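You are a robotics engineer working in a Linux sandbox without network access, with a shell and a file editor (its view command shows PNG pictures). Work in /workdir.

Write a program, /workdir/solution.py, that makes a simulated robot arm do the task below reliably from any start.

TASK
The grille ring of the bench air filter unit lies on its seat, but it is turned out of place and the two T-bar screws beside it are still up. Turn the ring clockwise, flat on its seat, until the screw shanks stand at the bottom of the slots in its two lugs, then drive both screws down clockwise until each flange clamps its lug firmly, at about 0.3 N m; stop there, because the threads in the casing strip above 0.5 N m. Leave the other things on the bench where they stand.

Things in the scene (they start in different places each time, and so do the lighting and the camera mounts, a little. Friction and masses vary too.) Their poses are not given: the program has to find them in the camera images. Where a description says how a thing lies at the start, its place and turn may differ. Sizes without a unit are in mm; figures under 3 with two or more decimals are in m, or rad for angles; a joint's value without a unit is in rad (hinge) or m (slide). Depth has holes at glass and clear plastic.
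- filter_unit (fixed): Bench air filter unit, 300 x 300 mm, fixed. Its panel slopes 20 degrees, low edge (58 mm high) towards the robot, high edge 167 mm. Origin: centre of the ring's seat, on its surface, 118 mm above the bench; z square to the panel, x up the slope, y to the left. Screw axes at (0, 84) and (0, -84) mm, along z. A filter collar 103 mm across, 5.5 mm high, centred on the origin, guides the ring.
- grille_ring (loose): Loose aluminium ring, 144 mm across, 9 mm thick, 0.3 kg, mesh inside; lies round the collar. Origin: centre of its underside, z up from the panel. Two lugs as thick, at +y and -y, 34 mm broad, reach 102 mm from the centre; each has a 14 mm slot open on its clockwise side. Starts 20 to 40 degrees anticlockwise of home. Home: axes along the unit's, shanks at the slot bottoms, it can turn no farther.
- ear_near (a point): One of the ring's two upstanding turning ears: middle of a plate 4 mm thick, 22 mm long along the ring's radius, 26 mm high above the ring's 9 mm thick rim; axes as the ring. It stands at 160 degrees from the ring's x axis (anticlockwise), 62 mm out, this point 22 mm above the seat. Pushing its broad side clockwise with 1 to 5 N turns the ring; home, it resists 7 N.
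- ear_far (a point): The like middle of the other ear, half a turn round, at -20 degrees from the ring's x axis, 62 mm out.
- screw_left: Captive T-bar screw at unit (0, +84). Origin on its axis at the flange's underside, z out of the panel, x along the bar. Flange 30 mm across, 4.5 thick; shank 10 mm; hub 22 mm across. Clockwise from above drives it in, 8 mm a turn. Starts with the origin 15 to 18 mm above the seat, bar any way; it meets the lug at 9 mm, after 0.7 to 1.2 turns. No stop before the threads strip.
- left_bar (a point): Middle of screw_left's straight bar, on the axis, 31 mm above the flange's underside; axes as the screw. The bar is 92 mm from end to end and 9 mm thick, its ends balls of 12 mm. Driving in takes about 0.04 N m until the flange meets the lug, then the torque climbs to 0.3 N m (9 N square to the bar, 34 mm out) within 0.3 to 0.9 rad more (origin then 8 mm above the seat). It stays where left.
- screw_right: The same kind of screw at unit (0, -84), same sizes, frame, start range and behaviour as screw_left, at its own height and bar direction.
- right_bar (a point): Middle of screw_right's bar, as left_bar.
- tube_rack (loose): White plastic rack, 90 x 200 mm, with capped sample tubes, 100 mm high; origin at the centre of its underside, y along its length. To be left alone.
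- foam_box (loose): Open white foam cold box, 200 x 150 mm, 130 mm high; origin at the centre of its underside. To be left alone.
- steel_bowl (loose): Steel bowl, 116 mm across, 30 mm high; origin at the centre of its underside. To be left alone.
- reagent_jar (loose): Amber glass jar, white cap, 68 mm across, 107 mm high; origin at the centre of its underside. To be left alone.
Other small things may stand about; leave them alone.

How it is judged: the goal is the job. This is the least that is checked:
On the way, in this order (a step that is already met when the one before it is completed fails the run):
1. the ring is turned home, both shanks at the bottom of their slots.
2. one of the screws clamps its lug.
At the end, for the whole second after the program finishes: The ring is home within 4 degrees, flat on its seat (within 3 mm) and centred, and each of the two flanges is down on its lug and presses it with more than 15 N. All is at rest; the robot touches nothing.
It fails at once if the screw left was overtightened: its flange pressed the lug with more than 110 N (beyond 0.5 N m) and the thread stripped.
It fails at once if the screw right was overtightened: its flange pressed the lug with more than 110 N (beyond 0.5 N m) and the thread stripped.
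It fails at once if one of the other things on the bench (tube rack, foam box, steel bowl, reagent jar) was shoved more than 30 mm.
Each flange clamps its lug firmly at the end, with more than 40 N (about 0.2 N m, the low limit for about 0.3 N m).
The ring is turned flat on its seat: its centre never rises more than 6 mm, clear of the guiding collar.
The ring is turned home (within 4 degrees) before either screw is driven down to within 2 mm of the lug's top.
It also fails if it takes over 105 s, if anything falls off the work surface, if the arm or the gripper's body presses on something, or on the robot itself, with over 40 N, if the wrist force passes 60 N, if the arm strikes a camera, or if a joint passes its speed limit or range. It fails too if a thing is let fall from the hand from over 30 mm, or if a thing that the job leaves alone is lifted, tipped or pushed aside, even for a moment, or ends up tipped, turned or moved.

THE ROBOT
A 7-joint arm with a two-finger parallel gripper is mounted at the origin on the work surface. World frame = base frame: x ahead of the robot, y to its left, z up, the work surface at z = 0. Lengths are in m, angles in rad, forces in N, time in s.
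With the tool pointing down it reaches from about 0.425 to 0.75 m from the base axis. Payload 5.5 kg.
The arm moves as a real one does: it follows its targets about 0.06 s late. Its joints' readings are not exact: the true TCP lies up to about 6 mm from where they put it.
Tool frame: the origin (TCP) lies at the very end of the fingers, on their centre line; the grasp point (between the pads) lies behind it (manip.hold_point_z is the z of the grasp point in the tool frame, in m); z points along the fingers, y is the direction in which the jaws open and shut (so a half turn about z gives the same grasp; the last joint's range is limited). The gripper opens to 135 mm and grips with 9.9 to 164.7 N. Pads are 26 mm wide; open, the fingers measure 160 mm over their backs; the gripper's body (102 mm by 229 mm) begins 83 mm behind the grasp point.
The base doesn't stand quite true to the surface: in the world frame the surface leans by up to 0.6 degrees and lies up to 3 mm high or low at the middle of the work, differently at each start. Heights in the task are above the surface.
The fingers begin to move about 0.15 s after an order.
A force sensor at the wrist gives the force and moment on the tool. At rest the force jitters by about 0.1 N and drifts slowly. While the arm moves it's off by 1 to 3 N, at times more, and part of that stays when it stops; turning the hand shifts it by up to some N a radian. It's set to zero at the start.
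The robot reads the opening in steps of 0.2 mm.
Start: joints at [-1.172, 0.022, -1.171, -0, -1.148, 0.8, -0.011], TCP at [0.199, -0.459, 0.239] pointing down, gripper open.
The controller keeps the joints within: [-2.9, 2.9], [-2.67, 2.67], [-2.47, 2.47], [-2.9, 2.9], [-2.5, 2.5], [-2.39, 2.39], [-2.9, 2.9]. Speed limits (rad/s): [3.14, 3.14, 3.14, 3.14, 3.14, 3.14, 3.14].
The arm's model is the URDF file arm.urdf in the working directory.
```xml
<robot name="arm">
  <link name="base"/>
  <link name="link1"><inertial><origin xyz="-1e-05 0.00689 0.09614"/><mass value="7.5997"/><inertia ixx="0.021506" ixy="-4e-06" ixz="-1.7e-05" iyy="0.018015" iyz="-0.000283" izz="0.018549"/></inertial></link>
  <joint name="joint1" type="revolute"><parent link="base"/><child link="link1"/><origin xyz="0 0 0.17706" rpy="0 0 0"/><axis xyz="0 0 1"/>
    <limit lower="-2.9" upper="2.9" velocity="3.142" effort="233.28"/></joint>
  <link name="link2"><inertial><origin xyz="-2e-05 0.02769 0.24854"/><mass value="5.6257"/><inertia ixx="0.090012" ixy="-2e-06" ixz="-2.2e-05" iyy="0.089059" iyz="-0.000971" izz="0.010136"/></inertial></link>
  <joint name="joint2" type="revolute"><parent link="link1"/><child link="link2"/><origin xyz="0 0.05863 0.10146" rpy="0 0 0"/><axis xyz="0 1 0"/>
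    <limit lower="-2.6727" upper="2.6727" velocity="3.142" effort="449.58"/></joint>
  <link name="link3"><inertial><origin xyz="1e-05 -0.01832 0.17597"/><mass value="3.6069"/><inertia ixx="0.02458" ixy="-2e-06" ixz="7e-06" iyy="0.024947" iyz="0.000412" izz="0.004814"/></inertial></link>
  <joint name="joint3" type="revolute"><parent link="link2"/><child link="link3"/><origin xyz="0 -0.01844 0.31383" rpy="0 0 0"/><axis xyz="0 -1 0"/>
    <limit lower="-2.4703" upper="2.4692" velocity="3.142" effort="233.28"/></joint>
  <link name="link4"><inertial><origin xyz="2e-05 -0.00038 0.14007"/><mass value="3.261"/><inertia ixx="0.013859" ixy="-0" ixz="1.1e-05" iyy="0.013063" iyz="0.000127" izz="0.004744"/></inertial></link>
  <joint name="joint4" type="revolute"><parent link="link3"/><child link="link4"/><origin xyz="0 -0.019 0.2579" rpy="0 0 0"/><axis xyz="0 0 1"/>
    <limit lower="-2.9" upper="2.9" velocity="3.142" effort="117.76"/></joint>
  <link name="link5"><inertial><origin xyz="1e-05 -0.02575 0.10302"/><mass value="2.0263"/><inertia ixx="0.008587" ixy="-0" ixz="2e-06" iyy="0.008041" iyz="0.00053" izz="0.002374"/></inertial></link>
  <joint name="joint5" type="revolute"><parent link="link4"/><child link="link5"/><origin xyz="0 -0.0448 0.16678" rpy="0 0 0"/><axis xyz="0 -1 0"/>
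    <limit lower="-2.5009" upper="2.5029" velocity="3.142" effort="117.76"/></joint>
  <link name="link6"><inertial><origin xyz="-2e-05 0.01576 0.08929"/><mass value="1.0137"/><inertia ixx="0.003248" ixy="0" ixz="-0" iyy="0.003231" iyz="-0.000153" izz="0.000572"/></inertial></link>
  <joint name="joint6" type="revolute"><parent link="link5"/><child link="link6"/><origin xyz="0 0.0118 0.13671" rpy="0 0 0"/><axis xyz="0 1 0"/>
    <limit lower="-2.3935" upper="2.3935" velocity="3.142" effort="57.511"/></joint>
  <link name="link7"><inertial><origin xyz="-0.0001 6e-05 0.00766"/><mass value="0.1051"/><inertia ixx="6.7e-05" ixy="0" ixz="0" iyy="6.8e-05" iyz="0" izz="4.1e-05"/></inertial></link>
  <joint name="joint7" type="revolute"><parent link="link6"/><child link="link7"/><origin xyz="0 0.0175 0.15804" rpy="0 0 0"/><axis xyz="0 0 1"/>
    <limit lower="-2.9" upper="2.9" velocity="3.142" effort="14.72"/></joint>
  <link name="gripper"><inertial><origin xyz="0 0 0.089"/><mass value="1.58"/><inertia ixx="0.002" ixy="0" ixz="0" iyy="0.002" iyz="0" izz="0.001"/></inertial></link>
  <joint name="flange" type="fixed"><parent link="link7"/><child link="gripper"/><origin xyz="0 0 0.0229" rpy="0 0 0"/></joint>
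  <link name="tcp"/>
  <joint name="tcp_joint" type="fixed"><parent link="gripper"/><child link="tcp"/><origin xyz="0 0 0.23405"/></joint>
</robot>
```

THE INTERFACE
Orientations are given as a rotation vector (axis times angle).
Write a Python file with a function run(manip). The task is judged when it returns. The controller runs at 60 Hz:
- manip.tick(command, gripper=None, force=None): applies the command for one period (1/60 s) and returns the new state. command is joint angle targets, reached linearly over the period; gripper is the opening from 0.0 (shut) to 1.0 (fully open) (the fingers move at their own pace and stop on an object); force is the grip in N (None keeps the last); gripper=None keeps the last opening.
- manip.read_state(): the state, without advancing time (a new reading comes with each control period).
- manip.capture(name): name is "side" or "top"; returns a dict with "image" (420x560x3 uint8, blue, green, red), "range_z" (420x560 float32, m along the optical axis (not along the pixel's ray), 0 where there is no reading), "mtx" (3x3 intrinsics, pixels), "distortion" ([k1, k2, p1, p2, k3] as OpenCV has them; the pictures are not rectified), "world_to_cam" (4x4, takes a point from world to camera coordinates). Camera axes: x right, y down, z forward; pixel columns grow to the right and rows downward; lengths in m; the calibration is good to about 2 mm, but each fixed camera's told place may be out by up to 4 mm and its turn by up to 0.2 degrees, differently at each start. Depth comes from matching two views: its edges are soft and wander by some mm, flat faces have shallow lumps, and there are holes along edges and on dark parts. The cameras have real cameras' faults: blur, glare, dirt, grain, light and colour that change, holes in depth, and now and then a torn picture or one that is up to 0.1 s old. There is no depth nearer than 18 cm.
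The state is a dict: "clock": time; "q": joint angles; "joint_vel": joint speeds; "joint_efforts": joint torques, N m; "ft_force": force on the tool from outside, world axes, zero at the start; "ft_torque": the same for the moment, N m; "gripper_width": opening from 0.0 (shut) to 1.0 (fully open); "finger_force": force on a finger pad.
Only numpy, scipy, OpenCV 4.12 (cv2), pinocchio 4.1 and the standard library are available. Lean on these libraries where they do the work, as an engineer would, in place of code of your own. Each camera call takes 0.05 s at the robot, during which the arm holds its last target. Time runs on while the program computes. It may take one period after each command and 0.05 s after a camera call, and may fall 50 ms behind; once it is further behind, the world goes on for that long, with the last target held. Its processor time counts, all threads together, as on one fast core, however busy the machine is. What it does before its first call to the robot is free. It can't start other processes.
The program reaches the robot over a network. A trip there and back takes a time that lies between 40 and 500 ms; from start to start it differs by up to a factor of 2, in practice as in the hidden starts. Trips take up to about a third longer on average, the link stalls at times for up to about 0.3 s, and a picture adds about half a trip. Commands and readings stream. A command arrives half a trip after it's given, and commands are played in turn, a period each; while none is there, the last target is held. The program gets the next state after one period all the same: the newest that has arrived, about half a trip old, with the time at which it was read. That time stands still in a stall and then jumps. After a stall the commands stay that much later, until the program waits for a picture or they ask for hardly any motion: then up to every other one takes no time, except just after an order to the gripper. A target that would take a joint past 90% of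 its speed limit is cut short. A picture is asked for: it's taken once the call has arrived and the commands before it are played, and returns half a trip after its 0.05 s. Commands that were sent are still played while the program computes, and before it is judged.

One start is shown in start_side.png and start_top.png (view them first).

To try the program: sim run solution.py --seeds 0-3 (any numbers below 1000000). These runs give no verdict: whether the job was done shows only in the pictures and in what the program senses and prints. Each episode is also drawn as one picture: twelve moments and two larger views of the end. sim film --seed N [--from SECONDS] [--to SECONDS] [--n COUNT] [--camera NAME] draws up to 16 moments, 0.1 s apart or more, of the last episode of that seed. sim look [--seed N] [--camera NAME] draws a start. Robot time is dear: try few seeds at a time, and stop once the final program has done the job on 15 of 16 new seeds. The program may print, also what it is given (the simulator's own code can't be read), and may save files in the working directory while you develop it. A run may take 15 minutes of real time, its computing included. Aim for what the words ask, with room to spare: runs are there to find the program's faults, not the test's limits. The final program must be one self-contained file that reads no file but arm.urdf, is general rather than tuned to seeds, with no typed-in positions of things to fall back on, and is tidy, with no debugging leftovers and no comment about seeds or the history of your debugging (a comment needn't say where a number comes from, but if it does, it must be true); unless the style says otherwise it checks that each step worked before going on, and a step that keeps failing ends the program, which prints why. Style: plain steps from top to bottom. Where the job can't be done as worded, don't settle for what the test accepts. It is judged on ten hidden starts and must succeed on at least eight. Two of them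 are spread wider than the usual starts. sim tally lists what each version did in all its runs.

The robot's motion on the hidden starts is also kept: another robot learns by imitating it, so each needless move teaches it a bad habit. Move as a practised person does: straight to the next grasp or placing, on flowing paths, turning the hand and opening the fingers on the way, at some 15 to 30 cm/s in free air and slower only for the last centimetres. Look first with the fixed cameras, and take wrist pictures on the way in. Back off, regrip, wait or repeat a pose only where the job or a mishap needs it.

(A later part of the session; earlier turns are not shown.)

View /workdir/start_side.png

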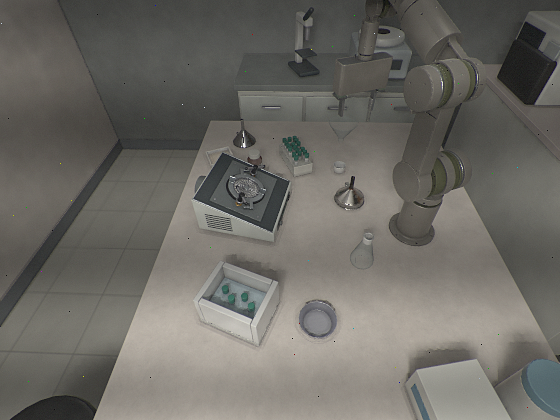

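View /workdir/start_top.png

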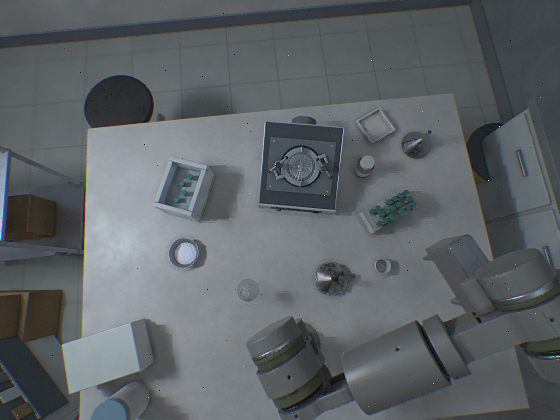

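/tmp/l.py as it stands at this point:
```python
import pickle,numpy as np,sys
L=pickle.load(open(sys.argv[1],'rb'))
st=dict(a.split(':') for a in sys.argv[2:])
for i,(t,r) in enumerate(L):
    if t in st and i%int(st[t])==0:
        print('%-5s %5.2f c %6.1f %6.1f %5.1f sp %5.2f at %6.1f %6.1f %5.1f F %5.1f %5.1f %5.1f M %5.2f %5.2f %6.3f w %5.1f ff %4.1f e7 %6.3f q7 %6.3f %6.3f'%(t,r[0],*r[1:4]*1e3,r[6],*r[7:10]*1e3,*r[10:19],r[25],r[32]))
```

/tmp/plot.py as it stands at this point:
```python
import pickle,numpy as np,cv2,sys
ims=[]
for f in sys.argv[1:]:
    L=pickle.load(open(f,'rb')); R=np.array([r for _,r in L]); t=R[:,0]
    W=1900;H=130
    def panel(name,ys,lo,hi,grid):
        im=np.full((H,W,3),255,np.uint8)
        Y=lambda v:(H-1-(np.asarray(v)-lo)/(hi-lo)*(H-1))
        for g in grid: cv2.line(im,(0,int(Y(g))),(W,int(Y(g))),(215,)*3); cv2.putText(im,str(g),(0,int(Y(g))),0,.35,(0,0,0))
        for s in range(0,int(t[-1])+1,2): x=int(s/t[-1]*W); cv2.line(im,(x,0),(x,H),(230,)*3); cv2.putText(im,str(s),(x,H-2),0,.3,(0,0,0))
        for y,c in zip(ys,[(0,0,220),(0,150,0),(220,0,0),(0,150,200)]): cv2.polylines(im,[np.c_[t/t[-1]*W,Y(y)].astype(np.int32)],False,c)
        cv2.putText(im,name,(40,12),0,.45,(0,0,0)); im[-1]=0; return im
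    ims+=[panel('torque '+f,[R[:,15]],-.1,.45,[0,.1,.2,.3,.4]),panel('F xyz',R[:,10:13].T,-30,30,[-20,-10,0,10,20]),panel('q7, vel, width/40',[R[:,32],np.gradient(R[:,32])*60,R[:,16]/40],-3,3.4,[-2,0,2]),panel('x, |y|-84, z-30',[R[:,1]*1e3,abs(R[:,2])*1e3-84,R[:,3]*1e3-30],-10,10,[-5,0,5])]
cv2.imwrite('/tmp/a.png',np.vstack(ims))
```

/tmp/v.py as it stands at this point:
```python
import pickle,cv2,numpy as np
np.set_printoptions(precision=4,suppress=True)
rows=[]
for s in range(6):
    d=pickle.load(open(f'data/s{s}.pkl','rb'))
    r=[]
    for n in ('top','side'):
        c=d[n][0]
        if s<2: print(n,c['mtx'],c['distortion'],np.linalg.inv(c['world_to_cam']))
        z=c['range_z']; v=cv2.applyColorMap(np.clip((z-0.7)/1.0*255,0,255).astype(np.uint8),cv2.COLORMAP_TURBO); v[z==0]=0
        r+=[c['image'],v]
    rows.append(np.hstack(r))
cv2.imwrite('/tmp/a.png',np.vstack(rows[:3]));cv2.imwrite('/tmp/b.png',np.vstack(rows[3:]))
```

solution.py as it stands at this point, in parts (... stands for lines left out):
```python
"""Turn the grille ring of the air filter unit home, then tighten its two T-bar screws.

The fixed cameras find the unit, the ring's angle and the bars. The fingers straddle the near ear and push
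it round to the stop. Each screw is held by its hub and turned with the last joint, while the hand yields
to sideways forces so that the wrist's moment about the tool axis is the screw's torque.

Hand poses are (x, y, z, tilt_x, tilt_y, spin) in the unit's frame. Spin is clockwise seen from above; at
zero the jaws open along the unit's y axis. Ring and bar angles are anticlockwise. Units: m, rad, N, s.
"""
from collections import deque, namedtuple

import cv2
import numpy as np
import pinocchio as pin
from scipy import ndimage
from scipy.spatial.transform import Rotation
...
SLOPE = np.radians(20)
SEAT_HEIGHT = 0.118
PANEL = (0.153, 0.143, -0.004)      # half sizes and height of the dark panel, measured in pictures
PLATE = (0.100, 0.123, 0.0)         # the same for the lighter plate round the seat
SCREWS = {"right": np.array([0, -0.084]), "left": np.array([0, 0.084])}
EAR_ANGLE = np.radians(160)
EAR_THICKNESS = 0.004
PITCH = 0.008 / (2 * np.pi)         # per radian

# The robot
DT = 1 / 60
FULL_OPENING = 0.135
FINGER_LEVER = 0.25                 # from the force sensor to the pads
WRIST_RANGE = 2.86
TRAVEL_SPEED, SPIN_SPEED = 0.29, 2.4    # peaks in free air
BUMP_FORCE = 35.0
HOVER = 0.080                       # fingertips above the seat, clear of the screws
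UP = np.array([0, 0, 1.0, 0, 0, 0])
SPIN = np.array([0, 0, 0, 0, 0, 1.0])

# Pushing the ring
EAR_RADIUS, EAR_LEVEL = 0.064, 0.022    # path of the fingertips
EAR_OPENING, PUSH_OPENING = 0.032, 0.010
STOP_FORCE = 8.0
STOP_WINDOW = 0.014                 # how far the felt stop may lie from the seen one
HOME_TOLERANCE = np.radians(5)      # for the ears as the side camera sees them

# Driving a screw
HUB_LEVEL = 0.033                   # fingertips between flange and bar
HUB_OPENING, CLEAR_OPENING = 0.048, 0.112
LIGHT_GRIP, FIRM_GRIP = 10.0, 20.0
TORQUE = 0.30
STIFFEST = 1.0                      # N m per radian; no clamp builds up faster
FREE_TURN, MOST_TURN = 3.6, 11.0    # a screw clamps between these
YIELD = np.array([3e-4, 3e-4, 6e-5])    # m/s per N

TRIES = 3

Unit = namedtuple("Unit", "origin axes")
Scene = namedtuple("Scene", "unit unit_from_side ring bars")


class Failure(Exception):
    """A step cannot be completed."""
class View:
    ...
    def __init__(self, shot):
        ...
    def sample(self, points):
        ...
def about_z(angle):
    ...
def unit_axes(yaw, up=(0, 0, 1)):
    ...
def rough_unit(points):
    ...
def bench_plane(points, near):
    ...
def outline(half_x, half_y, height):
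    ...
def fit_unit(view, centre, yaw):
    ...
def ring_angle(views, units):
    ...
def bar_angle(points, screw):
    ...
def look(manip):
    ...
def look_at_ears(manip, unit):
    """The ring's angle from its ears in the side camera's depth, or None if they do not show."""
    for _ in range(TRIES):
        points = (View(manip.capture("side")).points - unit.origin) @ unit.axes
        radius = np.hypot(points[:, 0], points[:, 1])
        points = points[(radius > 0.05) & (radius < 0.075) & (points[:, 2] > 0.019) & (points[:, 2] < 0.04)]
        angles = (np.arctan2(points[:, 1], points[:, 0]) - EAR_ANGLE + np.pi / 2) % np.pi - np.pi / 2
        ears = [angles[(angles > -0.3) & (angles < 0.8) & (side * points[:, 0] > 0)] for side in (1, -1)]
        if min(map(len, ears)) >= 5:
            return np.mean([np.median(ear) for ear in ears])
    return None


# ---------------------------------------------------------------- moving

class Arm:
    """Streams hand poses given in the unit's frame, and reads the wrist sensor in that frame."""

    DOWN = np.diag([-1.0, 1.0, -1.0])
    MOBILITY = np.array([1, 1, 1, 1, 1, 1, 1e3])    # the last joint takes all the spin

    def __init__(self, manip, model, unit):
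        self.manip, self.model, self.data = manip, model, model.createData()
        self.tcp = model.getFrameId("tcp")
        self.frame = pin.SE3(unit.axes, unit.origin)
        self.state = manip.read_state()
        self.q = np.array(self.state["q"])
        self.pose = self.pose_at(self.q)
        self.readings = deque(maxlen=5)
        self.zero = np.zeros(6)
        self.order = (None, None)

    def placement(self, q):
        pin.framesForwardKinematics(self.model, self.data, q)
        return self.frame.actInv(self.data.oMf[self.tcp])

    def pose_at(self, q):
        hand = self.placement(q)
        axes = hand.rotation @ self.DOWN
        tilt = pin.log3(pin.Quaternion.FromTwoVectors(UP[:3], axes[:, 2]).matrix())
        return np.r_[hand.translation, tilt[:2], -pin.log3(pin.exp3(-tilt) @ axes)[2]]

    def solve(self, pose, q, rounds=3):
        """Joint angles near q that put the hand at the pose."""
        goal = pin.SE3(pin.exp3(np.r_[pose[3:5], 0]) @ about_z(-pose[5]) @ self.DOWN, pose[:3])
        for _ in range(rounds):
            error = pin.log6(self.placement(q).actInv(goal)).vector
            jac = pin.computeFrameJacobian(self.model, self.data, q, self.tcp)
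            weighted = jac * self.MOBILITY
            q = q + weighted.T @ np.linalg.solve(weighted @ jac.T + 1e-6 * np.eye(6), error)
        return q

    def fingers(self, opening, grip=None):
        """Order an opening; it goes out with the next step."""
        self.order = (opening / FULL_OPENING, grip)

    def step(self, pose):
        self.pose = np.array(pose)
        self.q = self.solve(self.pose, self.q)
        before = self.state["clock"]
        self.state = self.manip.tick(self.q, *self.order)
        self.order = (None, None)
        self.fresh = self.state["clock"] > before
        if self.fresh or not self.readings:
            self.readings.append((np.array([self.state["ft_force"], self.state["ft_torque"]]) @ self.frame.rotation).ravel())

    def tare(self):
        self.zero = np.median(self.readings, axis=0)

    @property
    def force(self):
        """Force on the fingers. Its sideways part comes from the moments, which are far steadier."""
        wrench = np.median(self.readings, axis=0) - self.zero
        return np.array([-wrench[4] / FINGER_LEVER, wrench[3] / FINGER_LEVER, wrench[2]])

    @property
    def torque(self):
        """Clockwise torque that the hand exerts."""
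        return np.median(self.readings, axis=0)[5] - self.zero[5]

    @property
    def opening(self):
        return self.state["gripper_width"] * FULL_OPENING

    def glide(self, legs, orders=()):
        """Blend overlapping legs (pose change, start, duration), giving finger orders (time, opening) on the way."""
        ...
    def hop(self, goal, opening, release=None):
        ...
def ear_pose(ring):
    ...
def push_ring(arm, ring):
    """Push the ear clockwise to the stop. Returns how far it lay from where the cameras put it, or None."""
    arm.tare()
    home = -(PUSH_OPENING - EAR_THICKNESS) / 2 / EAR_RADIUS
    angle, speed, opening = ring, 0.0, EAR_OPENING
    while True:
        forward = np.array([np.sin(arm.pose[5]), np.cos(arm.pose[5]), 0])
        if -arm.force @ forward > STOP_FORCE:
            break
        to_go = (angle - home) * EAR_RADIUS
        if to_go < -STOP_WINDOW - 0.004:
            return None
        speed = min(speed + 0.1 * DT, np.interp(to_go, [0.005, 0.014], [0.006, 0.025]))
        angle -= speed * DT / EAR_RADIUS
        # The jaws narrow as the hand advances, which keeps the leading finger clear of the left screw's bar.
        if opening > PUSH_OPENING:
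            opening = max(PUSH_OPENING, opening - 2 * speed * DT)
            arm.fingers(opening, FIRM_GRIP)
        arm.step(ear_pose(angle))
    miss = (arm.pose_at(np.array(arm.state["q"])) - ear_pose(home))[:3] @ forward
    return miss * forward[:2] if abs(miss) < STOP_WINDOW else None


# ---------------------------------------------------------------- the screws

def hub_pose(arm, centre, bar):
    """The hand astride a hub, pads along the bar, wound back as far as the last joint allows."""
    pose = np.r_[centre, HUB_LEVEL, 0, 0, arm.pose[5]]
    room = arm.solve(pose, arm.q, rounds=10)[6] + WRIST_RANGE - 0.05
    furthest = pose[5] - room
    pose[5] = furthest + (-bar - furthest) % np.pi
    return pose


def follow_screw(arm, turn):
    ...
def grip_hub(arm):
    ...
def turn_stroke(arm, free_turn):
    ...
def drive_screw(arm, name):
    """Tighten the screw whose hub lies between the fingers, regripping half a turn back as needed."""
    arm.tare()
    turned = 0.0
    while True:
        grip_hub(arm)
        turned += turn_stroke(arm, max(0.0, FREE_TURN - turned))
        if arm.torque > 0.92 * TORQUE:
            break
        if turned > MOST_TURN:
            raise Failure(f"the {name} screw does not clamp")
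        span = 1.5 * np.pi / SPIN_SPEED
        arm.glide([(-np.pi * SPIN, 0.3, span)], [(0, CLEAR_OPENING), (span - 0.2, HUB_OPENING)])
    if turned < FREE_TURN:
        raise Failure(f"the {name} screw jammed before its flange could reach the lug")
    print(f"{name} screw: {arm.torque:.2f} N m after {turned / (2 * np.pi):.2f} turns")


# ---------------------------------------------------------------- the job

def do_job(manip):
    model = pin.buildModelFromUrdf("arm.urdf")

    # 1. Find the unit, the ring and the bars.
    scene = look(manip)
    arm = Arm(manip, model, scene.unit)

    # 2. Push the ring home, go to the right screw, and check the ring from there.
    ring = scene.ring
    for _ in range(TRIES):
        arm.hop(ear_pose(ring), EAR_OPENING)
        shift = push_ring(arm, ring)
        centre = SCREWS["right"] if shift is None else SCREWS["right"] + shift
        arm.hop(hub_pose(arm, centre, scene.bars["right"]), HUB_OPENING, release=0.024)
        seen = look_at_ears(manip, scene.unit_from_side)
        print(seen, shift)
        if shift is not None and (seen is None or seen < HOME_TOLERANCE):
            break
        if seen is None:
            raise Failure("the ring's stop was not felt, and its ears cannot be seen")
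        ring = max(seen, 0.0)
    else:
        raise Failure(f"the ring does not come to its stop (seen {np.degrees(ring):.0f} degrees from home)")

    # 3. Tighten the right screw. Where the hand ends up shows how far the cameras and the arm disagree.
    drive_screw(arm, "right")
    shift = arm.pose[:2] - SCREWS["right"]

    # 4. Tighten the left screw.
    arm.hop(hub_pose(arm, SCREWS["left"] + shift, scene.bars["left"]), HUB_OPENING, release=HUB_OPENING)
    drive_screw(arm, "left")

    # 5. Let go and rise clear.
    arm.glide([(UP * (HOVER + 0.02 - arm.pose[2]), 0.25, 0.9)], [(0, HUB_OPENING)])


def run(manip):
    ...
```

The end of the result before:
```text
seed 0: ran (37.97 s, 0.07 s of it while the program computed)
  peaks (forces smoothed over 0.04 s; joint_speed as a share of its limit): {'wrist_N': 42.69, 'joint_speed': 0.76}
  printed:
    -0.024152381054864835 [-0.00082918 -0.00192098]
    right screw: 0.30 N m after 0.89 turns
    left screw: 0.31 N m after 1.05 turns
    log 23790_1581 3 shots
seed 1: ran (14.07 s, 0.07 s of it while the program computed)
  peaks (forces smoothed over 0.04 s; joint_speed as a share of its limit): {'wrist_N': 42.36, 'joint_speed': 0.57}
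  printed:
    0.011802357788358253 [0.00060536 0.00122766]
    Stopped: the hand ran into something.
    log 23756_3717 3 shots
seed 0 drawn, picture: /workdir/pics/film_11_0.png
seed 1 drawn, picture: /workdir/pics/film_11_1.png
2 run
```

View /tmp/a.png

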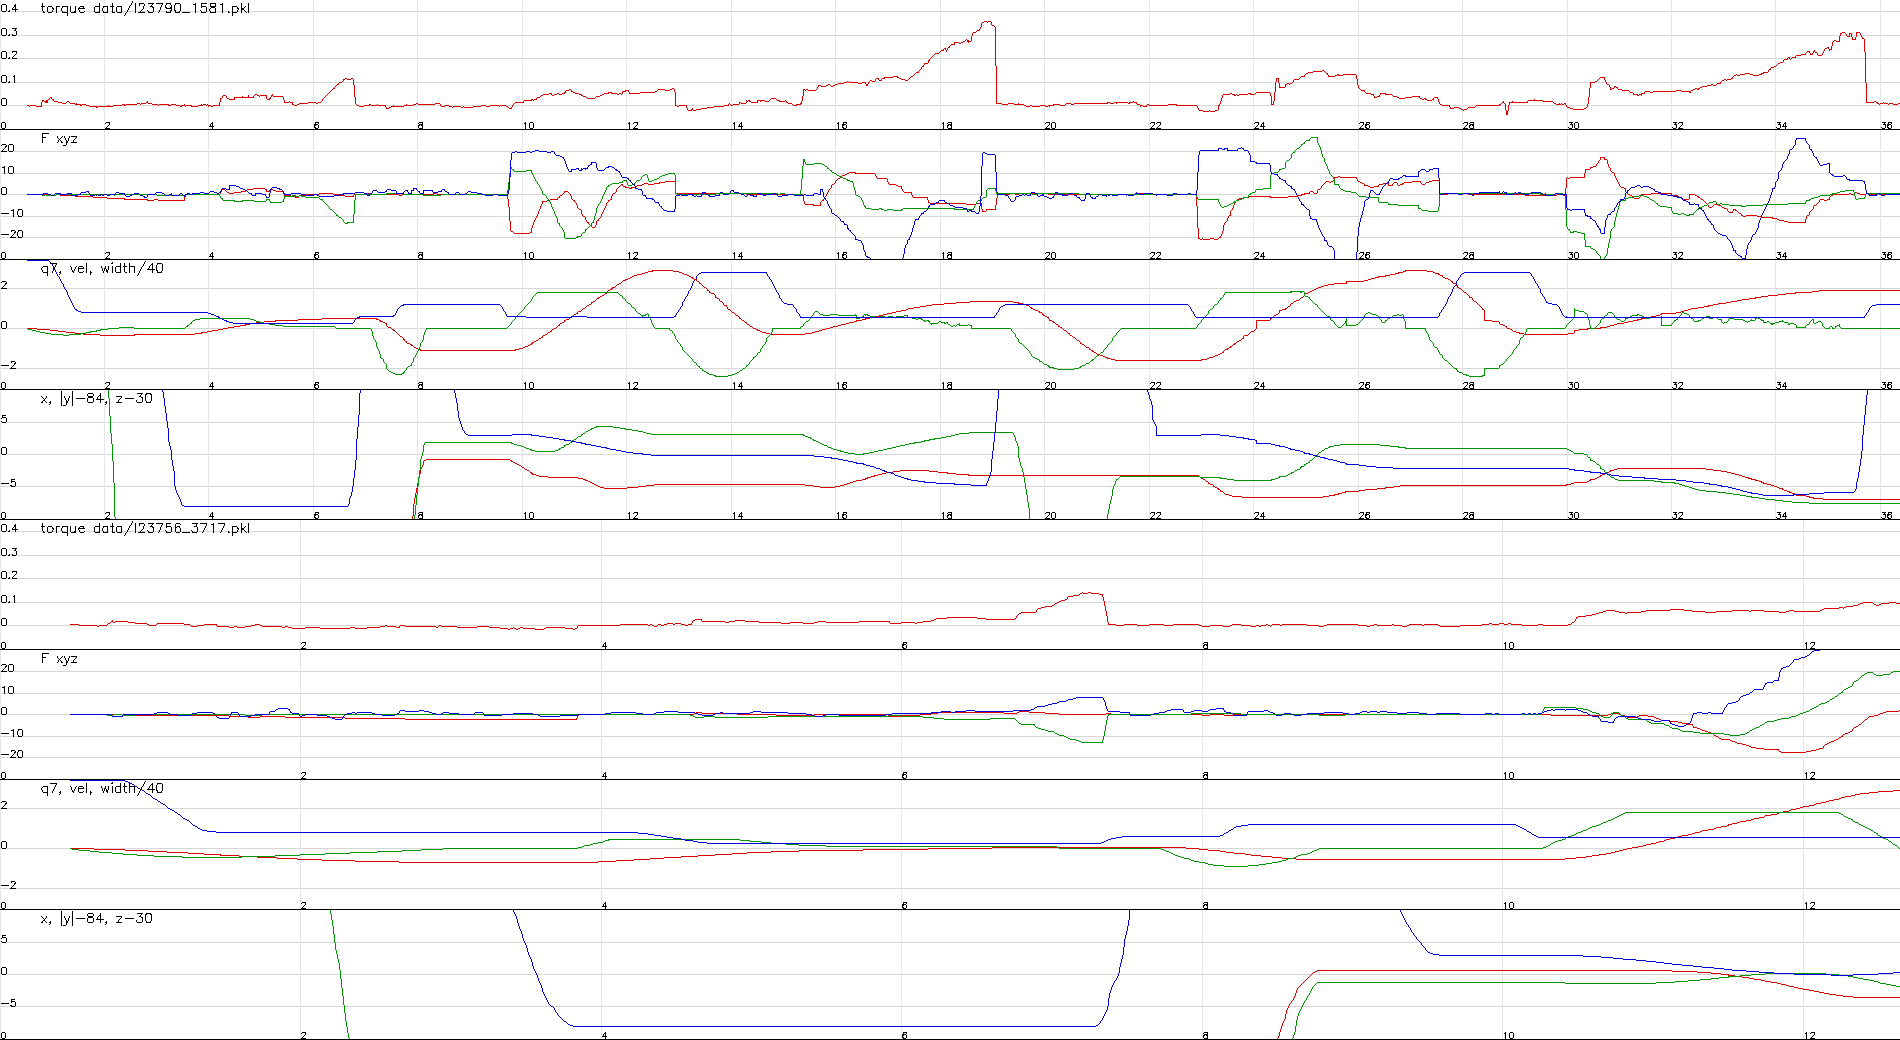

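```bash
cd /workdir; python3 - <<'E'
s=open('solution.py').read()
a=s.index('# Driving a screw'); b=s.index('TRIES = 3')
s=s[:a]+'''# Driving a screw
BAR_LEVEL = 0.031                   # fingertips between flange and bar
ENTRY_OPENING, DRIVE_OPENING, CLEAR_OPENING = 0.062, 0.044, 0.112
BAR_LAG = np.radians(49)            # the hand turns this far past the bar before the pads' edges meet it
TORQUE = 0.30
STIFFEST = 1.0                      # N m per radian; no clamp builds up faster
FREE_TURN, MOST_TURN = 3.5, 11.0    # a screw clamps between these
CENTRING = 0.003                    # sideways correction per radian turned
REGRIP_GAP = 0.25                   # the fingers come back this far short of the bar

'''+s[b:]
a=s.index('def hub_pose'); b=s.index('# ---------------------------------------------------------------- the job')
s=s[:a]+'''def bar_pose(arm, centre, bar):
    """The hand astride a screw's bar, wound back as far as the last joint allows."""
    pose = np.r_[centre, BAR_LEVEL, 0, 0, arm.pose[5]]
    furthest = pose[5] - arm.solve(pose, arm.q, rounds=10)[6] - WRIST_RANGE + 0.03
    skew = 0.4      # the open jaws still straddle a bar that is this far out of line
    pose[5] = furthest + max(0.0, (-bar - furthest + skew) % np.pi - skew)
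    return pose


def turn_stroke(arm, free_turn, clamped):
    """Turn clockwise until the torque is reached or the last joint runs out. Returns the angle turned.

    free_turn is sure to be free of the clamp; clamped is the torque that the last stroke ended with.
    """
    first, speed = arm.q[6], 0.0
    deadline = arm.state["clock"] + 30
    while arm.torque < TORQUE and arm.state["q"][6] < WRIST_RANGE - 0.04:
        if arm.state["clock"] > deadline:
            raise Failure("the hand does not turn")
        # The target leads the joint's last reading by no more than the stiffest clamp would allow,
        # so that the torque cannot overshoot however late the readings come.
        lead = (1.15 * TORQUE - max(arm.torque, clamped)) / STIFFEST
        safe = min(max(arm.state["q"][6], first + free_turn) + lead, WRIST_RANGE)
        ahead = max(0.0, safe - arm.q[6])
        speed = min(speed + 4.0 * DT, DRIVE_SPEED, ahead / 0.08, np.sqrt(2 * 3.0 * ahead))
        # Off centre, only one finger bears on the bar. Giving way to it brings the other one to bear.
        felt_spin = arm.pose[5] - (arm.q[6] - arm.state["q"][6])
        across = about_z(BAR_LAG - felt_spin)[:, 1]
        give = CENTRING * np.clip(arm.force @ across, -1, 1) * across
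        arm.step(arm.pose + (SPIN - PITCH * UP + np.r_[give, 0, 0, 0]) * speed * DT)
    return arm.q[6] - first


def drive_screw(arm, name, bar):
    """Tighten the screw that the fingers straddle, taking the hand half a turn back whenever the wrist runs out."""
    arm.tare()
    arm.fingers(DRIVE_OPENING)
    turned = (arm.pose[5] + bar + np.pi / 2) % np.pi - np.pi / 2 - BAR_LAG
    clamped = 0.0
    while True:
        turned += turn_stroke(arm, max(0.0, FREE_TURN - turned), clamped)
        clamped = arm.torque
        if clamped > 0.92 * TORQUE:
            break
        if turned > MOST_TURN:
            raise Failure(f"the {name} screw does not clamp")
        back = np.pi + REGRIP_GAP
        span = 1.5 * back / SPIN_SPEED
        arm.glide([(-back * SPIN, 0, span)], [(0, CLEAR_OPENING), (span - 0.5, DRIVE_OPENING)])
        turned -= REGRIP_GAP
    if turned < FREE_TURN:
        raise Failure(f"the {name} screw jammed before its flange could reach the lug")
    print(f"{name} screw: {clamped:.2f} N m after {turned / (2 * np.pi):.2f} turns")


'''+s[b:]
s=s.replace("hub_pose","bar_pose").replace("release=HUB_OPENING","release=ENTRY_OPENING").replace("HUB_OPENING","ENTRY_OPENING")
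s=s.replace('drive_screw(arm, "right")','drive_screw(arm, "right", scene.bars["right"])').replace('drive_screw(arm, "left")','drive_screw(arm, "left", scene.bars["left"])')
s=s.replace("arm.fingers(opening, FIRM_GRIP)","arm.fingers(opening)").replace("BUMP_FORCE = 35.0","GRIP = 40.0                         # holds the fingers at their opening; nothing is ever pinched\nBUMP_FORCE = 30.0")
s=s.replace("TORQUE = 0.30\n","DRIVE_SPEED = 1.8\nTORQUE = 0.30\n",1)
s=s.replace("def fingers(self, opening, grip=None):","def fingers(self, opening):").replace("FULL_OPENING, grip)","FULL_OPENING, GRIP)")
s=s.replace('''        self.fresh = self.state["clock"] > before
        if self.fresh or not self.readings:
            self.readings.append((np.array([self.state["ft_force"], self.state["ft_torque"]]) @ self.frame.rotation).ravel())
''','''        if self.state["clock"] > before or not self.readings:
            wrench = np.array([self.state["ft_force"], self.state["ft_torque"]])
            self.readings.append((wrench @ self.frame.rotation).ravel())
''')
s=s.replace('''    @property
    def opening(self):
        return self.state["gripper_width"] * FULL_OPENING

''','')
s=s.replace('''Each screw is held by its hub and turned with the last joint, while the hand yields
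to sideways forces so that the wrist's moment about the tool axis is the screw's torque.''','''Then they straddle each T-bar and drive it like a pin spanner. The hand centres itself
on the screw by feel, so that the wrist's moment about the tool axis is the screw's torque.''')
open('solution.py','w').write(s)
E
sed -i "s/R\[:,10:13\].T,-30,30,\[-20,-10,0,10,20\]/R[:,10:13].T,-15,15,[-10,-5,0,5,10]/" /tmp/plot.py
cat solution.py devtail.py > dev.py; sim run dev.py --seeds 0-1; python3 /tmp/plot.py $(ls -t data/l[0-9]*.pkl | head -2)
```

View /tmp/a.png

```text
seed 0: ran (38.0 s, 0.07 s of it while the program computed)
  peaks (forces smoothed over 0.04 s; joint_speed as a share of its limit): {'wrist_N': 13.3, 'joint_speed': 0.76}
  printed:
    -0.024152381054864835 [-0.00082918 -0.00192098]
    right screw: 0.31 N m after 0.91 turns
    left screw: 0.31 N m after 1.05 turns
    log 23909_1581 3 shots
seed 1: ran (41.16 s, 0.07 s of it while the program computed)
  peaks (forces smoothed over 0.04 s; joint_speed as a share of its limit): {'wrist_N': 14.81, 'joint_speed': 0.76}
  printed:
    0.011802357788358253 [0.00060536 0.00122766]
    right screw: 0.30 N m after 1.24 turns
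    left screw: 0.31 N m after 1.05 turns
    log 23910_3717 3 shots
seed 0 drawn, picture: /workdir/pics/film_13_0.png
seed 1 drawn, picture: /workdir/pics/film_13_1.png
2 run
```

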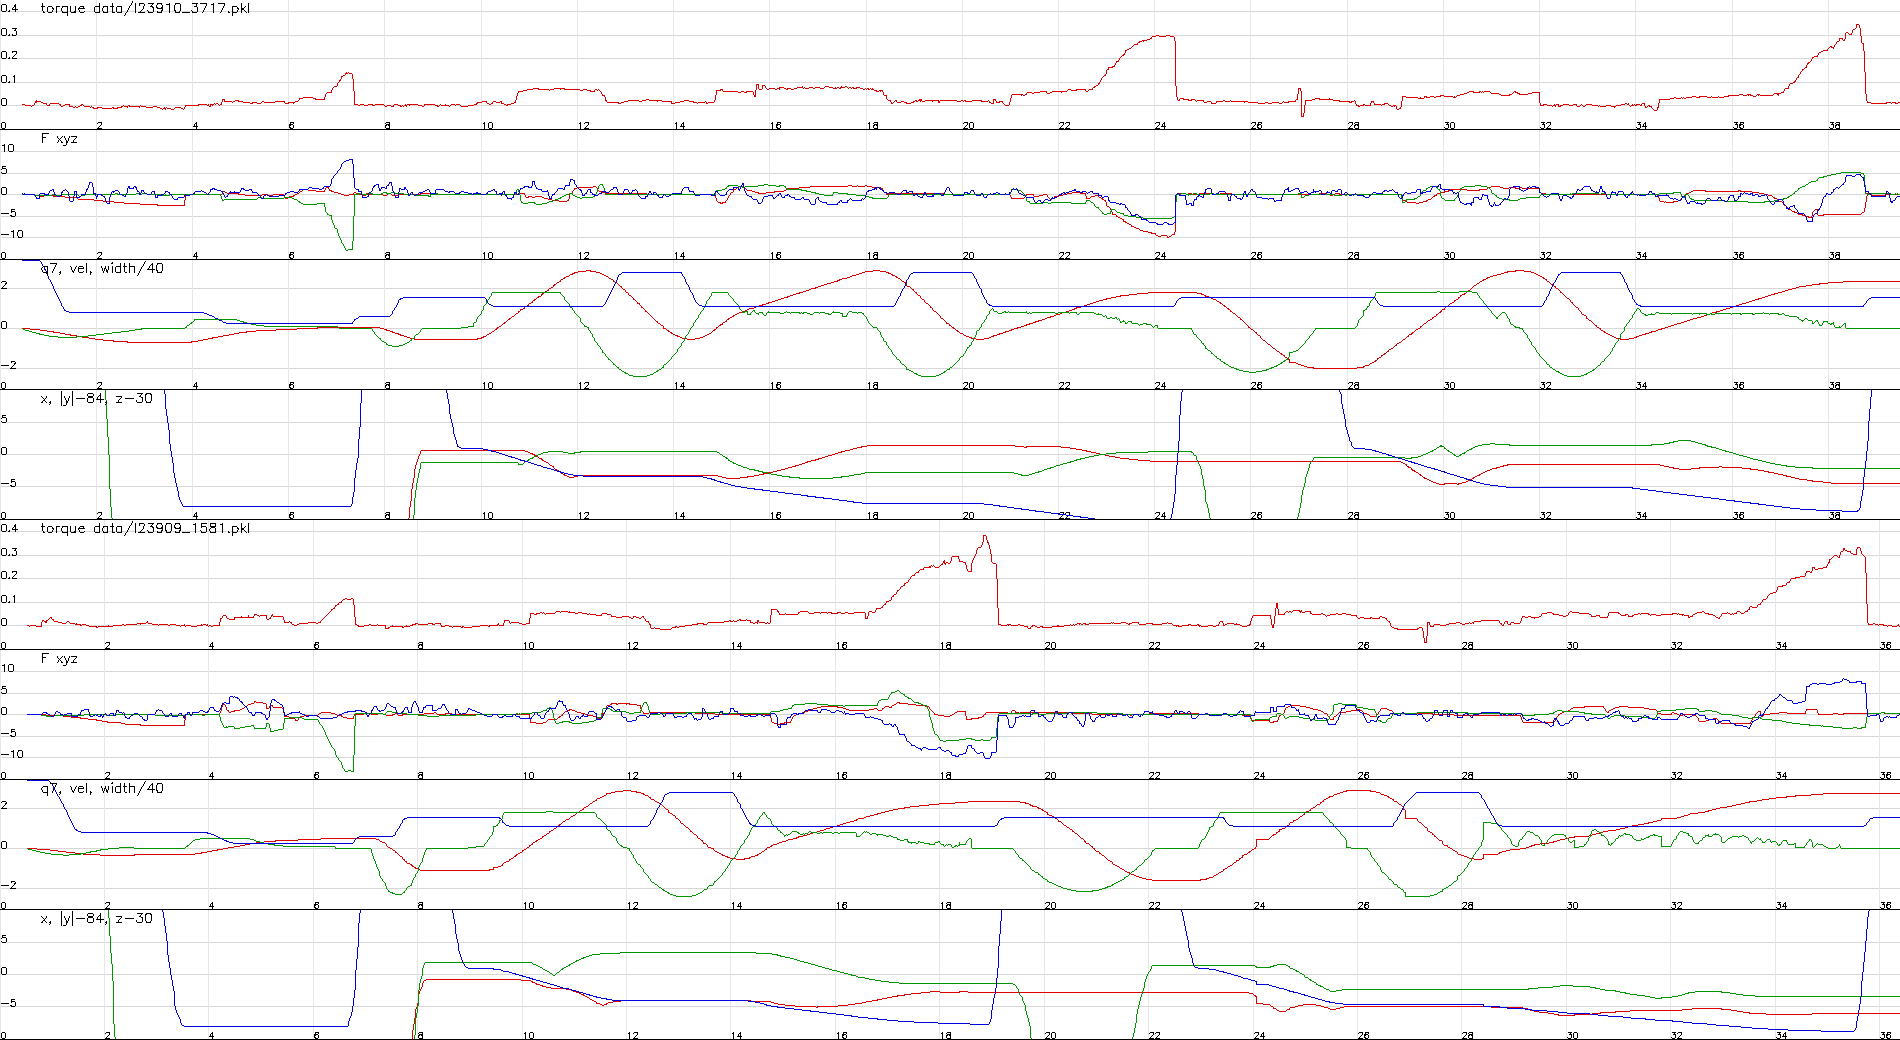

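```bash
cd /workdir; python3 /tmp/l.py data/l23909_1581.pkl turn:3 hop:3 glid:3| awk '$2>16.4 && $2<19.3' | cut -c1-170; cat > /tmp/k.py <<'E'
import pickle,numpy as np,sys,cv2
im=np.full((600,1500,3),255,np.uint8); j=0
for g in range(6): cv2.line(im,(0,580-g*110),(1500,580-g*110),(200,)*3); cv2.putText(im,str(g/10),(0,580-g*110),0,.4,(0,0,0))
for g in range(16): cv2.line(im,(g*100,0),(g*100,600),(230,)*3)
for f in sys.argv[1:]:
    L=pickle.load(open(f,'rb')); R=np.array([r for _,r in L]); T=np.array([t for t,_ in L])
    for side in (-1,1):
        i=np.nonzero((T=='turn')&(R[:,2]*side>0))[0]
        if not len(i): continue
        i=i[-1]; S=R[i-300:i+25]; q=S[:,25]-S[-1,25]
        col=[int(c) for c in np.random.RandomState(j).randint(0,220,3)]; j+=1
        cv2.polylines(im,[np.c_[1400+q*1000,580-S[:,15]*1100].astype(np.int32)],False,col)
        e=R[i-10:i+12]; print(f,side,'end tq %.3f peak %.3f'%(np.median(e[:,15]),R[i-200:i+40,15].max()),'F',np.median(e[:,10:13],0).round(1),'at',(np.median(e[:,7:9],0)*1e3).round(1))
cv2.imwrite('/tmp/b.png',im)
E
python3 /tmp/k.py data/l239*.pkl
```

View /tmp/b.png

```text
turn  16.46 c   -4.4  -83.6  23.4 sp  1.70 at   -6.7  -86.0  22.6 F   0.9   2.1   0.3 M  0.40  0.42  0.055 w  44.1 ff  0.9 e7  0.046 q7  1.268  1.470
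turn  16.53 c   -4.4  -83.5  23.4 sp  1.73 at   -6.7  -85.7  22.6 F   1.0   2.1   0.2 M  0.41  0.41  0.054 w  44.1 ff  0.9 e7  0.054 q7  1.327  1.505
turn  16.57 c   -4.3  -83.4  23.3 sp  1.77 at   -6.7  -85.6  22.6 F   1.0   2.1  -0.4 M  0.40  0.39  0.053 w  44.1 ff  0.8 e7  0.028 q7  1.358  1.546
turn  16.62 c   -4.2  -83.3  23.3 sp  1.81 at   -6.6  -85.5  22.6 F   1.0   2.0  -0.7 M  0.39  0.38  0.032 w  44.1 ff  0.8 e7  0.065 q7  1.382  1.587
turn  16.68 c   -4.1  -83.3  23.2 sp  1.85 at   -6.6  -85.3  22.6 F   1.1   2.0  -0.6 M  0.40  0.34  0.061 w  44.1 ff  0.9 e7  0.040 q7  1.425  1.624
turn  16.73 c   -4.1  -83.2  23.2 sp  1.89 at   -6.6  -85.1  22.6 F   1.2   2.0  -0.7 M  0.40  0.30  0.054 w  44.1 ff  1.0 e7  0.057 q7  1.463  1.661
turn  16.78 c   -4.0  -83.1  23.1 sp  1.92 at   -6.4  -85.0  22.6 F   1.3   2.1  -1.0 M  0.51  0.38  0.072 w  44.1 ff  1.0 e7  0.074 q7  1.497  1.697
turn  16.83 c   -3.9  -83.0  23.1 sp  1.96 at   -6.1  -84.8  22.6 F   0.9   2.9  -1.1 M  0.72  0.47  0.071 w  44.1 ff  1.1 e7  0.062 q7  1.537  1.731
turn  16.88 c   -3.8  -83.0  23.0 sp  1.99 at   -6.1  -84.7  22.6 F   0.9   3.4  -1.3 M  0.73  0.33  0.077 w  44.1 ff  1.3 e7  0.073 q7  1.578  1.766
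turn  16.93 c   -3.7  -82.9  23.0 sp  2.02 at   -6.1  -84.5  22.5 F   1.5   3.5  -2.1 M  0.75  0.21  0.083 w  44.1 ff  1.5 e7  0.086 q7  1.610  1.801
turn  16.98 c   -3.7  -82.9  23.0 sp  2.06 at   -5.9  -84.4  22.5 F   1.9   3.5  -2.3 M  0.84  0.18  0.101 w  44.1 ff  1.6 e7  0.105 q7  1.646  1.833
turn  17.03 c   -3.6  -82.8  22.9 sp  2.09 at   -5.6  -84.2  22.5 F   1.7   4.3  -2.2 M  1.12  0.23  0.105 w  44.1 ff  1.8 e7  0.106 q7  1.689  1.863
turn  17.08 c   -3.5  -82.8  22.9 sp  2.12 at   -5.5  -84.1  22.5 F   1.8   5.0  -2.3 M  1.16  0.13  0.113 w  44.1 ff  2.0 e7  0.121 q7  1.723  1.894
turn  17.13 c   -3.4  -82.7  22.8 sp  2.15 at   -5.4  -83.9  22.5 F   2.3   5.2  -2.4 M  1.23  0.01  0.131 w  44.1 ff  2.2 e7  0.134 q7  1.758  1.923
turn  17.18 c   -3.3  -82.7  22.8 sp  2.17 at   -5.2  -83.8  22.5 F   2.7   5.5  -2.9 M  1.26 -0.03  0.147 w  44.1 ff  2.5 e7  0.147 q7  1.792  1.950
turn  17.23 c   -3.3  -82.7  22.8 sp  2.20 at   -5.1  -83.7  22.5 F   2.7   5.4  -4.4 M  1.14 -0.01  0.154 w  44.1 ff  2.7 e7  0.151 q7  1.819  1.974
turn  17.27 c   -3.2  -82.7  22.7 sp  2.22 at   -5.1  -83.7  22.5 F   2.6   4.9  -4.7 M  1.04  0.00  0.164 w  44.1 ff  2.9 e7  0.177 q7  1.845  1.995
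turn  17.33 c   -3.2  -82.6  22.7 sp  2.24 at   -5.0  -83.6  22.5 F   2.6   4.3  -4.9 M  0.90  0.03  0.181 w  44.1 ff  3.1 e7  0.181 q7  1.886  2.017
turn  17.38 c   -3.1  -82.6  22.7 sp  2.26 at   -4.9  -83.6  22.5 F   2.5   4.0  -6.2 M  0.83  0.05  0.185 w  44.1 ff  3.3 e7  0.183 q7  1.911  2.040
turn  17.41 c   -3.0  -82.6  22.7 sp  2.28 at   -4.9  -83.5  22.5 F   2.4   3.8  -6.3 M  0.77  0.05  0.194 w  44.1 ff  3.5 e7  0.205 q7  1.930  2.057
turn  17.47 c   -3.0  -82.6  22.6 sp  2.29 at   -4.9  -83.5  22.5 F   2.3   3.4  -7.2 M  0.65  0.07  0.209 w  44.1 ff  3.7 e7  0.204 q7  1.959  2.071
turn  17.52 c   -3.0  -82.6  22.6 sp  2.31 at   -4.8  -83.5  22.5 F   2.3   2.8  -7.2 M  0.58  0.10  0.214 w  44.1 ff  3.9 e7  0.224 q7  1.982  2.086
turn  17.58 c   -2.9  -82.6  22.6 sp  2.32 at   -4.7  -83.4  22.5 F   2.2   2.7  -7.8 M  0.52  0.11  0.226 w  44.1 ff  4.2 e7  0.235 q7  2.011  2.100
turn  17.63 c   -2.9  -82.6  22.6 sp  2.34 at   -4.7  -83.4  22.5 F   2.1   2.5  -7.9 M  0.46  0.14  0.238 w  44.1 ff  4.3 e7  0.235 q7  2.033  2.117
turn  17.68 c   -2.8  -82.6  22.6 sp  2.35 at   -4.7  -83.4  22.5 F   2.0   2.3  -7.9 M  0.38  0.16  0.238 w  44.1 ff  4.2 e7  0.233 q7  2.049  2.131
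turn  17.73 c   -2.8  -82.5  22.6 sp  2.37 at   -4.6  -83.4  22.5 F   2.0   2.0  -7.7 M  0.32  0.19  0.247 w  44.1 ff  4.3 e7  0.235 q7  2.066  2.144
turn  17.78 c   -2.8  -82.5  22.5 sp  2.38 at   -4.6  -83.3  22.5 F   1.7   1.3  -8.0 M -0.15  0.32  0.248 w  44.1 ff  4.6 e7  0.251 q7  2.082  2.157
turn  17.81 c   -2.7  -82.5  22.5 sp  2.39 at   -4.5  -83.2  22.5 F   1.3  -0.1  -8.1 M -0.49  0.40  0.252 w  44.1 ff  4.6 e7  0.260 q7  2.089  2.170
turn  17.86 c   -2.7  -82.5  22.5 sp  2.40 at   -4.5  -83.1  22.5 F   0.6  -2.5  -8.0 M -1.14  0.61  0.253 w  44.1 ff  4.7 e7  0.249 q7  2.104  2.179
turn  17.90 c   -2.7  -82.5  22.5 sp  2.41 at   -4.4  -83.0  22.5 F   0.1  -4.5  -8.1 M -1.29  0.64  0.253 w  44.1 ff  4.4 e7  0.226 q7  2.117  2.190
turn  17.98 c   -2.7  -82.5  22.5 sp  2.43 at   -4.4  -83.0  22.5 F  -0.1  -5.2  -7.8 M -1.61  0.73  0.246 w  44.1 ff  5.0 e7  0.248 q7  2.138  2.205
turn  18.02 c   -2.7  -82.5  22.5 sp  2.44 at   -4.4  -83.0  22.5 F  -0.3  -6.0  -8.1 M -1.63  0.72  0.261 w  44.1 ff  5.0 e7  0.265 q7  2.151  2.220
turn  18.08 c   -2.7  -82.5  22.4 sp  2.45 at   -4.3  -83.0  22.5 F  -0.4  -6.2  -8.7 M -1.69  0.75  0.276 w  44.1 ff  5.4 e7  0.283 q7  2.166  2.230
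turn  18.13 c   -2.8  -82.5  22.4 sp  2.46 at   -4.3  -82.9  22.5 F  -0.4  -6.1  -8.4 M -1.64  0.75  0.270 w  44.1 ff  5.0 e7  0.266 q7  2.176  2.237
turn  18.18 c   -2.8  -82.5  22.4 sp  2.47 at   -4.3  -82.9  22.5 F  -0.4  -6.0  -8.4 M -1.57  0.72  0.266 w  44.1 ff  4.7 e7  0.253 q7  2.185  2.246
turn  18.23 c   -2.8  -82.5  22.4 sp  2.48 at   -4.3  -82.9  22.5 F  -0.1  -6.0  -9.3 M -1.62  0.63  0.286 w  44.1 ff  5.6 e7  0.306 q7  2.201  2.255
turn  18.27 c   -2.8  -82.5  22.4 sp  2.48 at   -4.3  -82.9  22.5 F   0.2  -6.0  -9.6 M -1.60  0.55  0.293 w  44.1 ff  5.5 e7  0.274 q7  2.214  2.258
turn  18.32 c   -2.8  -82.5  22.4 sp  2.49 at   -4.3  -82.9  22.5 F   0.5  -6.0  -9.7 M -1.65  0.48  0.296 w  44.1 ff  6.1 e7  0.314 q7  2.225  2.264
turn  18.38 c   -2.8  -82.5  22.4 sp  2.49 at   -4.3  -82.9  22.5 F   0.6  -5.8  -9.3 M -1.58  0.48  0.274 w  44.1 ff  5.2 e7  0.265 q7  2.232  2.271
turn  18.38 c   -2.7  -82.5  22.4 sp  2.51 at   -4.3  -82.9  22.5 F   0.6  -5.8  -9.3 M -1.58  0.48  0.274 w  44.1 ff  5.2 e7  0.265 q7  2.232  2.284
turn  18.48 c   -2.7  -82.5  22.4 sp  2.52 at   -4.2  -83.0  22.5 F   0.6  -5.8  -9.1 M -1.50  0.99  0.269 w  44.1 ff  5.1 e7  0.250 q7  2.252  2.294
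turn  18.53 c   -2.7  -82.5  22.3 sp  2.53 at   -4.1  -83.0  22.5 F  -1.2  -5.5  -7.3 M -1.49  0.94  0.233 w  44.1 ff  4.3 e7  0.220 q7  2.256  2.308
turn  18.58 c   -2.8  -82.5  22.3 sp  2.56 at   -4.1  -83.0  22.5 F  -1.1  -5.6  -7.1 M -1.55  0.92  0.232 w  44.1 ff  4.8 e7  0.245 q7  2.260  2.333
turn  18.61 c   -2.8  -82.5  22.3 sp  2.57 at   -4.1  -83.0  22.5 F  -1.1  -5.7  -7.4 M -1.58  0.89  0.249 w  44.1 ff  5.2 e7  0.271 q7  2.262  2.350
turn  18.65 c   -2.8  -82.5  22.3 sp  2.57 at   -4.1  -83.0  22.5 F  -1.0  -5.9  -7.9 M -1.62  0.89  0.283 w  44.1 ff  6.2 e7  0.329 q7  2.267  2.352
glid  18.72 c   -2.8  -82.5  22.3 sp  2.57 at   -4.1  -83.0  22.5 F  -0.9  -5.9  -9.0 M -1.60  0.85  0.330 w  44.1 ff  6.4 e7  0.327 q7  2.282  2.352
glid  18.78 c   -2.8  -82.5  22.3 sp  2.57 at   -4.1  -83.0  22.5 F  -0.8  -5.9  -8.9 M -1.61  0.76  0.331 w  44.1 ff  6.6 e7  0.357 q7  2.297  2.352
glid  18.83 c   -2.8  -82.5  22.3 sp  2.57 at   -4.1  -83.0  22.5 F  -0.4  -6.0  -9.2 M -1.61  0.65  0.361 w  44.1 ff  7.1 e7  0.381 q7  2.315  2.352
glid  18.87 c   -2.8  -82.5  22.3 sp  2.57 at   -4.1  -83.0  22.5 F   0.1  -6.1 -10.3 M -1.64  0.55  0.384 w  44.1 ff  7.5 e7  0.377 q7  2.331  2.352
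glid  18.91 c   -2.8  -82.5  22.3 sp  2.57 at   -4.1  -83.0  22.5 F   0.5  -6.0 -10.3 M -1.61  0.49  0.355 w  44.1 ff  6.9 e7  0.328 q7  2.345  2.352
glid  18.98 c   -2.8  -82.5  22.7 sp  2.57 at   -4.1  -83.0  22.5 F   0.5  -5.9 -10.0 M -1.40  0.52  0.322 w  44.1 ff  5.3 e7  0.267 q7  2.349  2.352
glid  19.02 c   -2.8  -82.5  24.9 sp  2.57 at   -4.1  -83.0  22.5 F   0.5  -5.3  -8.9 M -1.44  0.52  0.268 w  44.1 ff  5.2 e7  0.257 q7  2.350  2.351
glid  19.08 c   -2.8  -82.5  28.6 sp  2.57 at   -4.0  -82.8  22.6 F   0.5  -5.2  -8.7 M -0.16  0.58  0.260 w  46.3 ff  0.2 e7  0.004 q7  2.350  2.351
glid  19.12 c   -2.8  -82.5  33.5 sp  2.57 at   -4.0  -82.5  22.5 F   0.4   0.1  -0.3 M -0.07  0.54  0.004 w  52.2 ff  0.0 e7 -0.011 q7  2.351  2.351
glid  19.18 c   -2.8  -82.5  39.3 sp  2.57 at   -4.0  -82.2  22.5 F   0.5   0.2  -0.3 M -0.06  0.57  0.002 w  58.5 ff  0.0 e7 -0.009 q7  2.351  2.351
glid  19.23 c   -2.8  -82.5  45.6 sp  2.57 at   -3.9  -81.8  22.5 F   0.5   0.2  -0.2 M -0.06  0.52  0.001 w  60.9 ff  0.0 e7  0.000 q7  2.351  2.351
glid  19.28 c   -2.8  -82.5  52.3 sp  2.57 at   -3.8  -81.7  22.6 F   0.5   0.3  -0.2 M -0.01  0.71  0.001 w  61.7 ff  0.0 e7 -0.003 q7  2.351  2.350
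data/l23909_1581.pkl -1 end tq 0.311 peak 0.384 F [-1.  -5.9 -8.7] at [ -4.1 -83. ]
data/l23909_1581.pkl 1 end tq 0.310 peak 0.333 F [ 0.1 -3.1  7.6] at [-5.3 81.4]
data/l23910_3717.pkl -1 end tq 0.295 peak 0.301 F [-9.5 -5.6 -6.6] at [  0.4 -82.9]
data/l23910_3717.pkl 1 end tq 0.304 peak 0.347 F [-4.7  5.1  4.1] at [-3.3 83.2]
```

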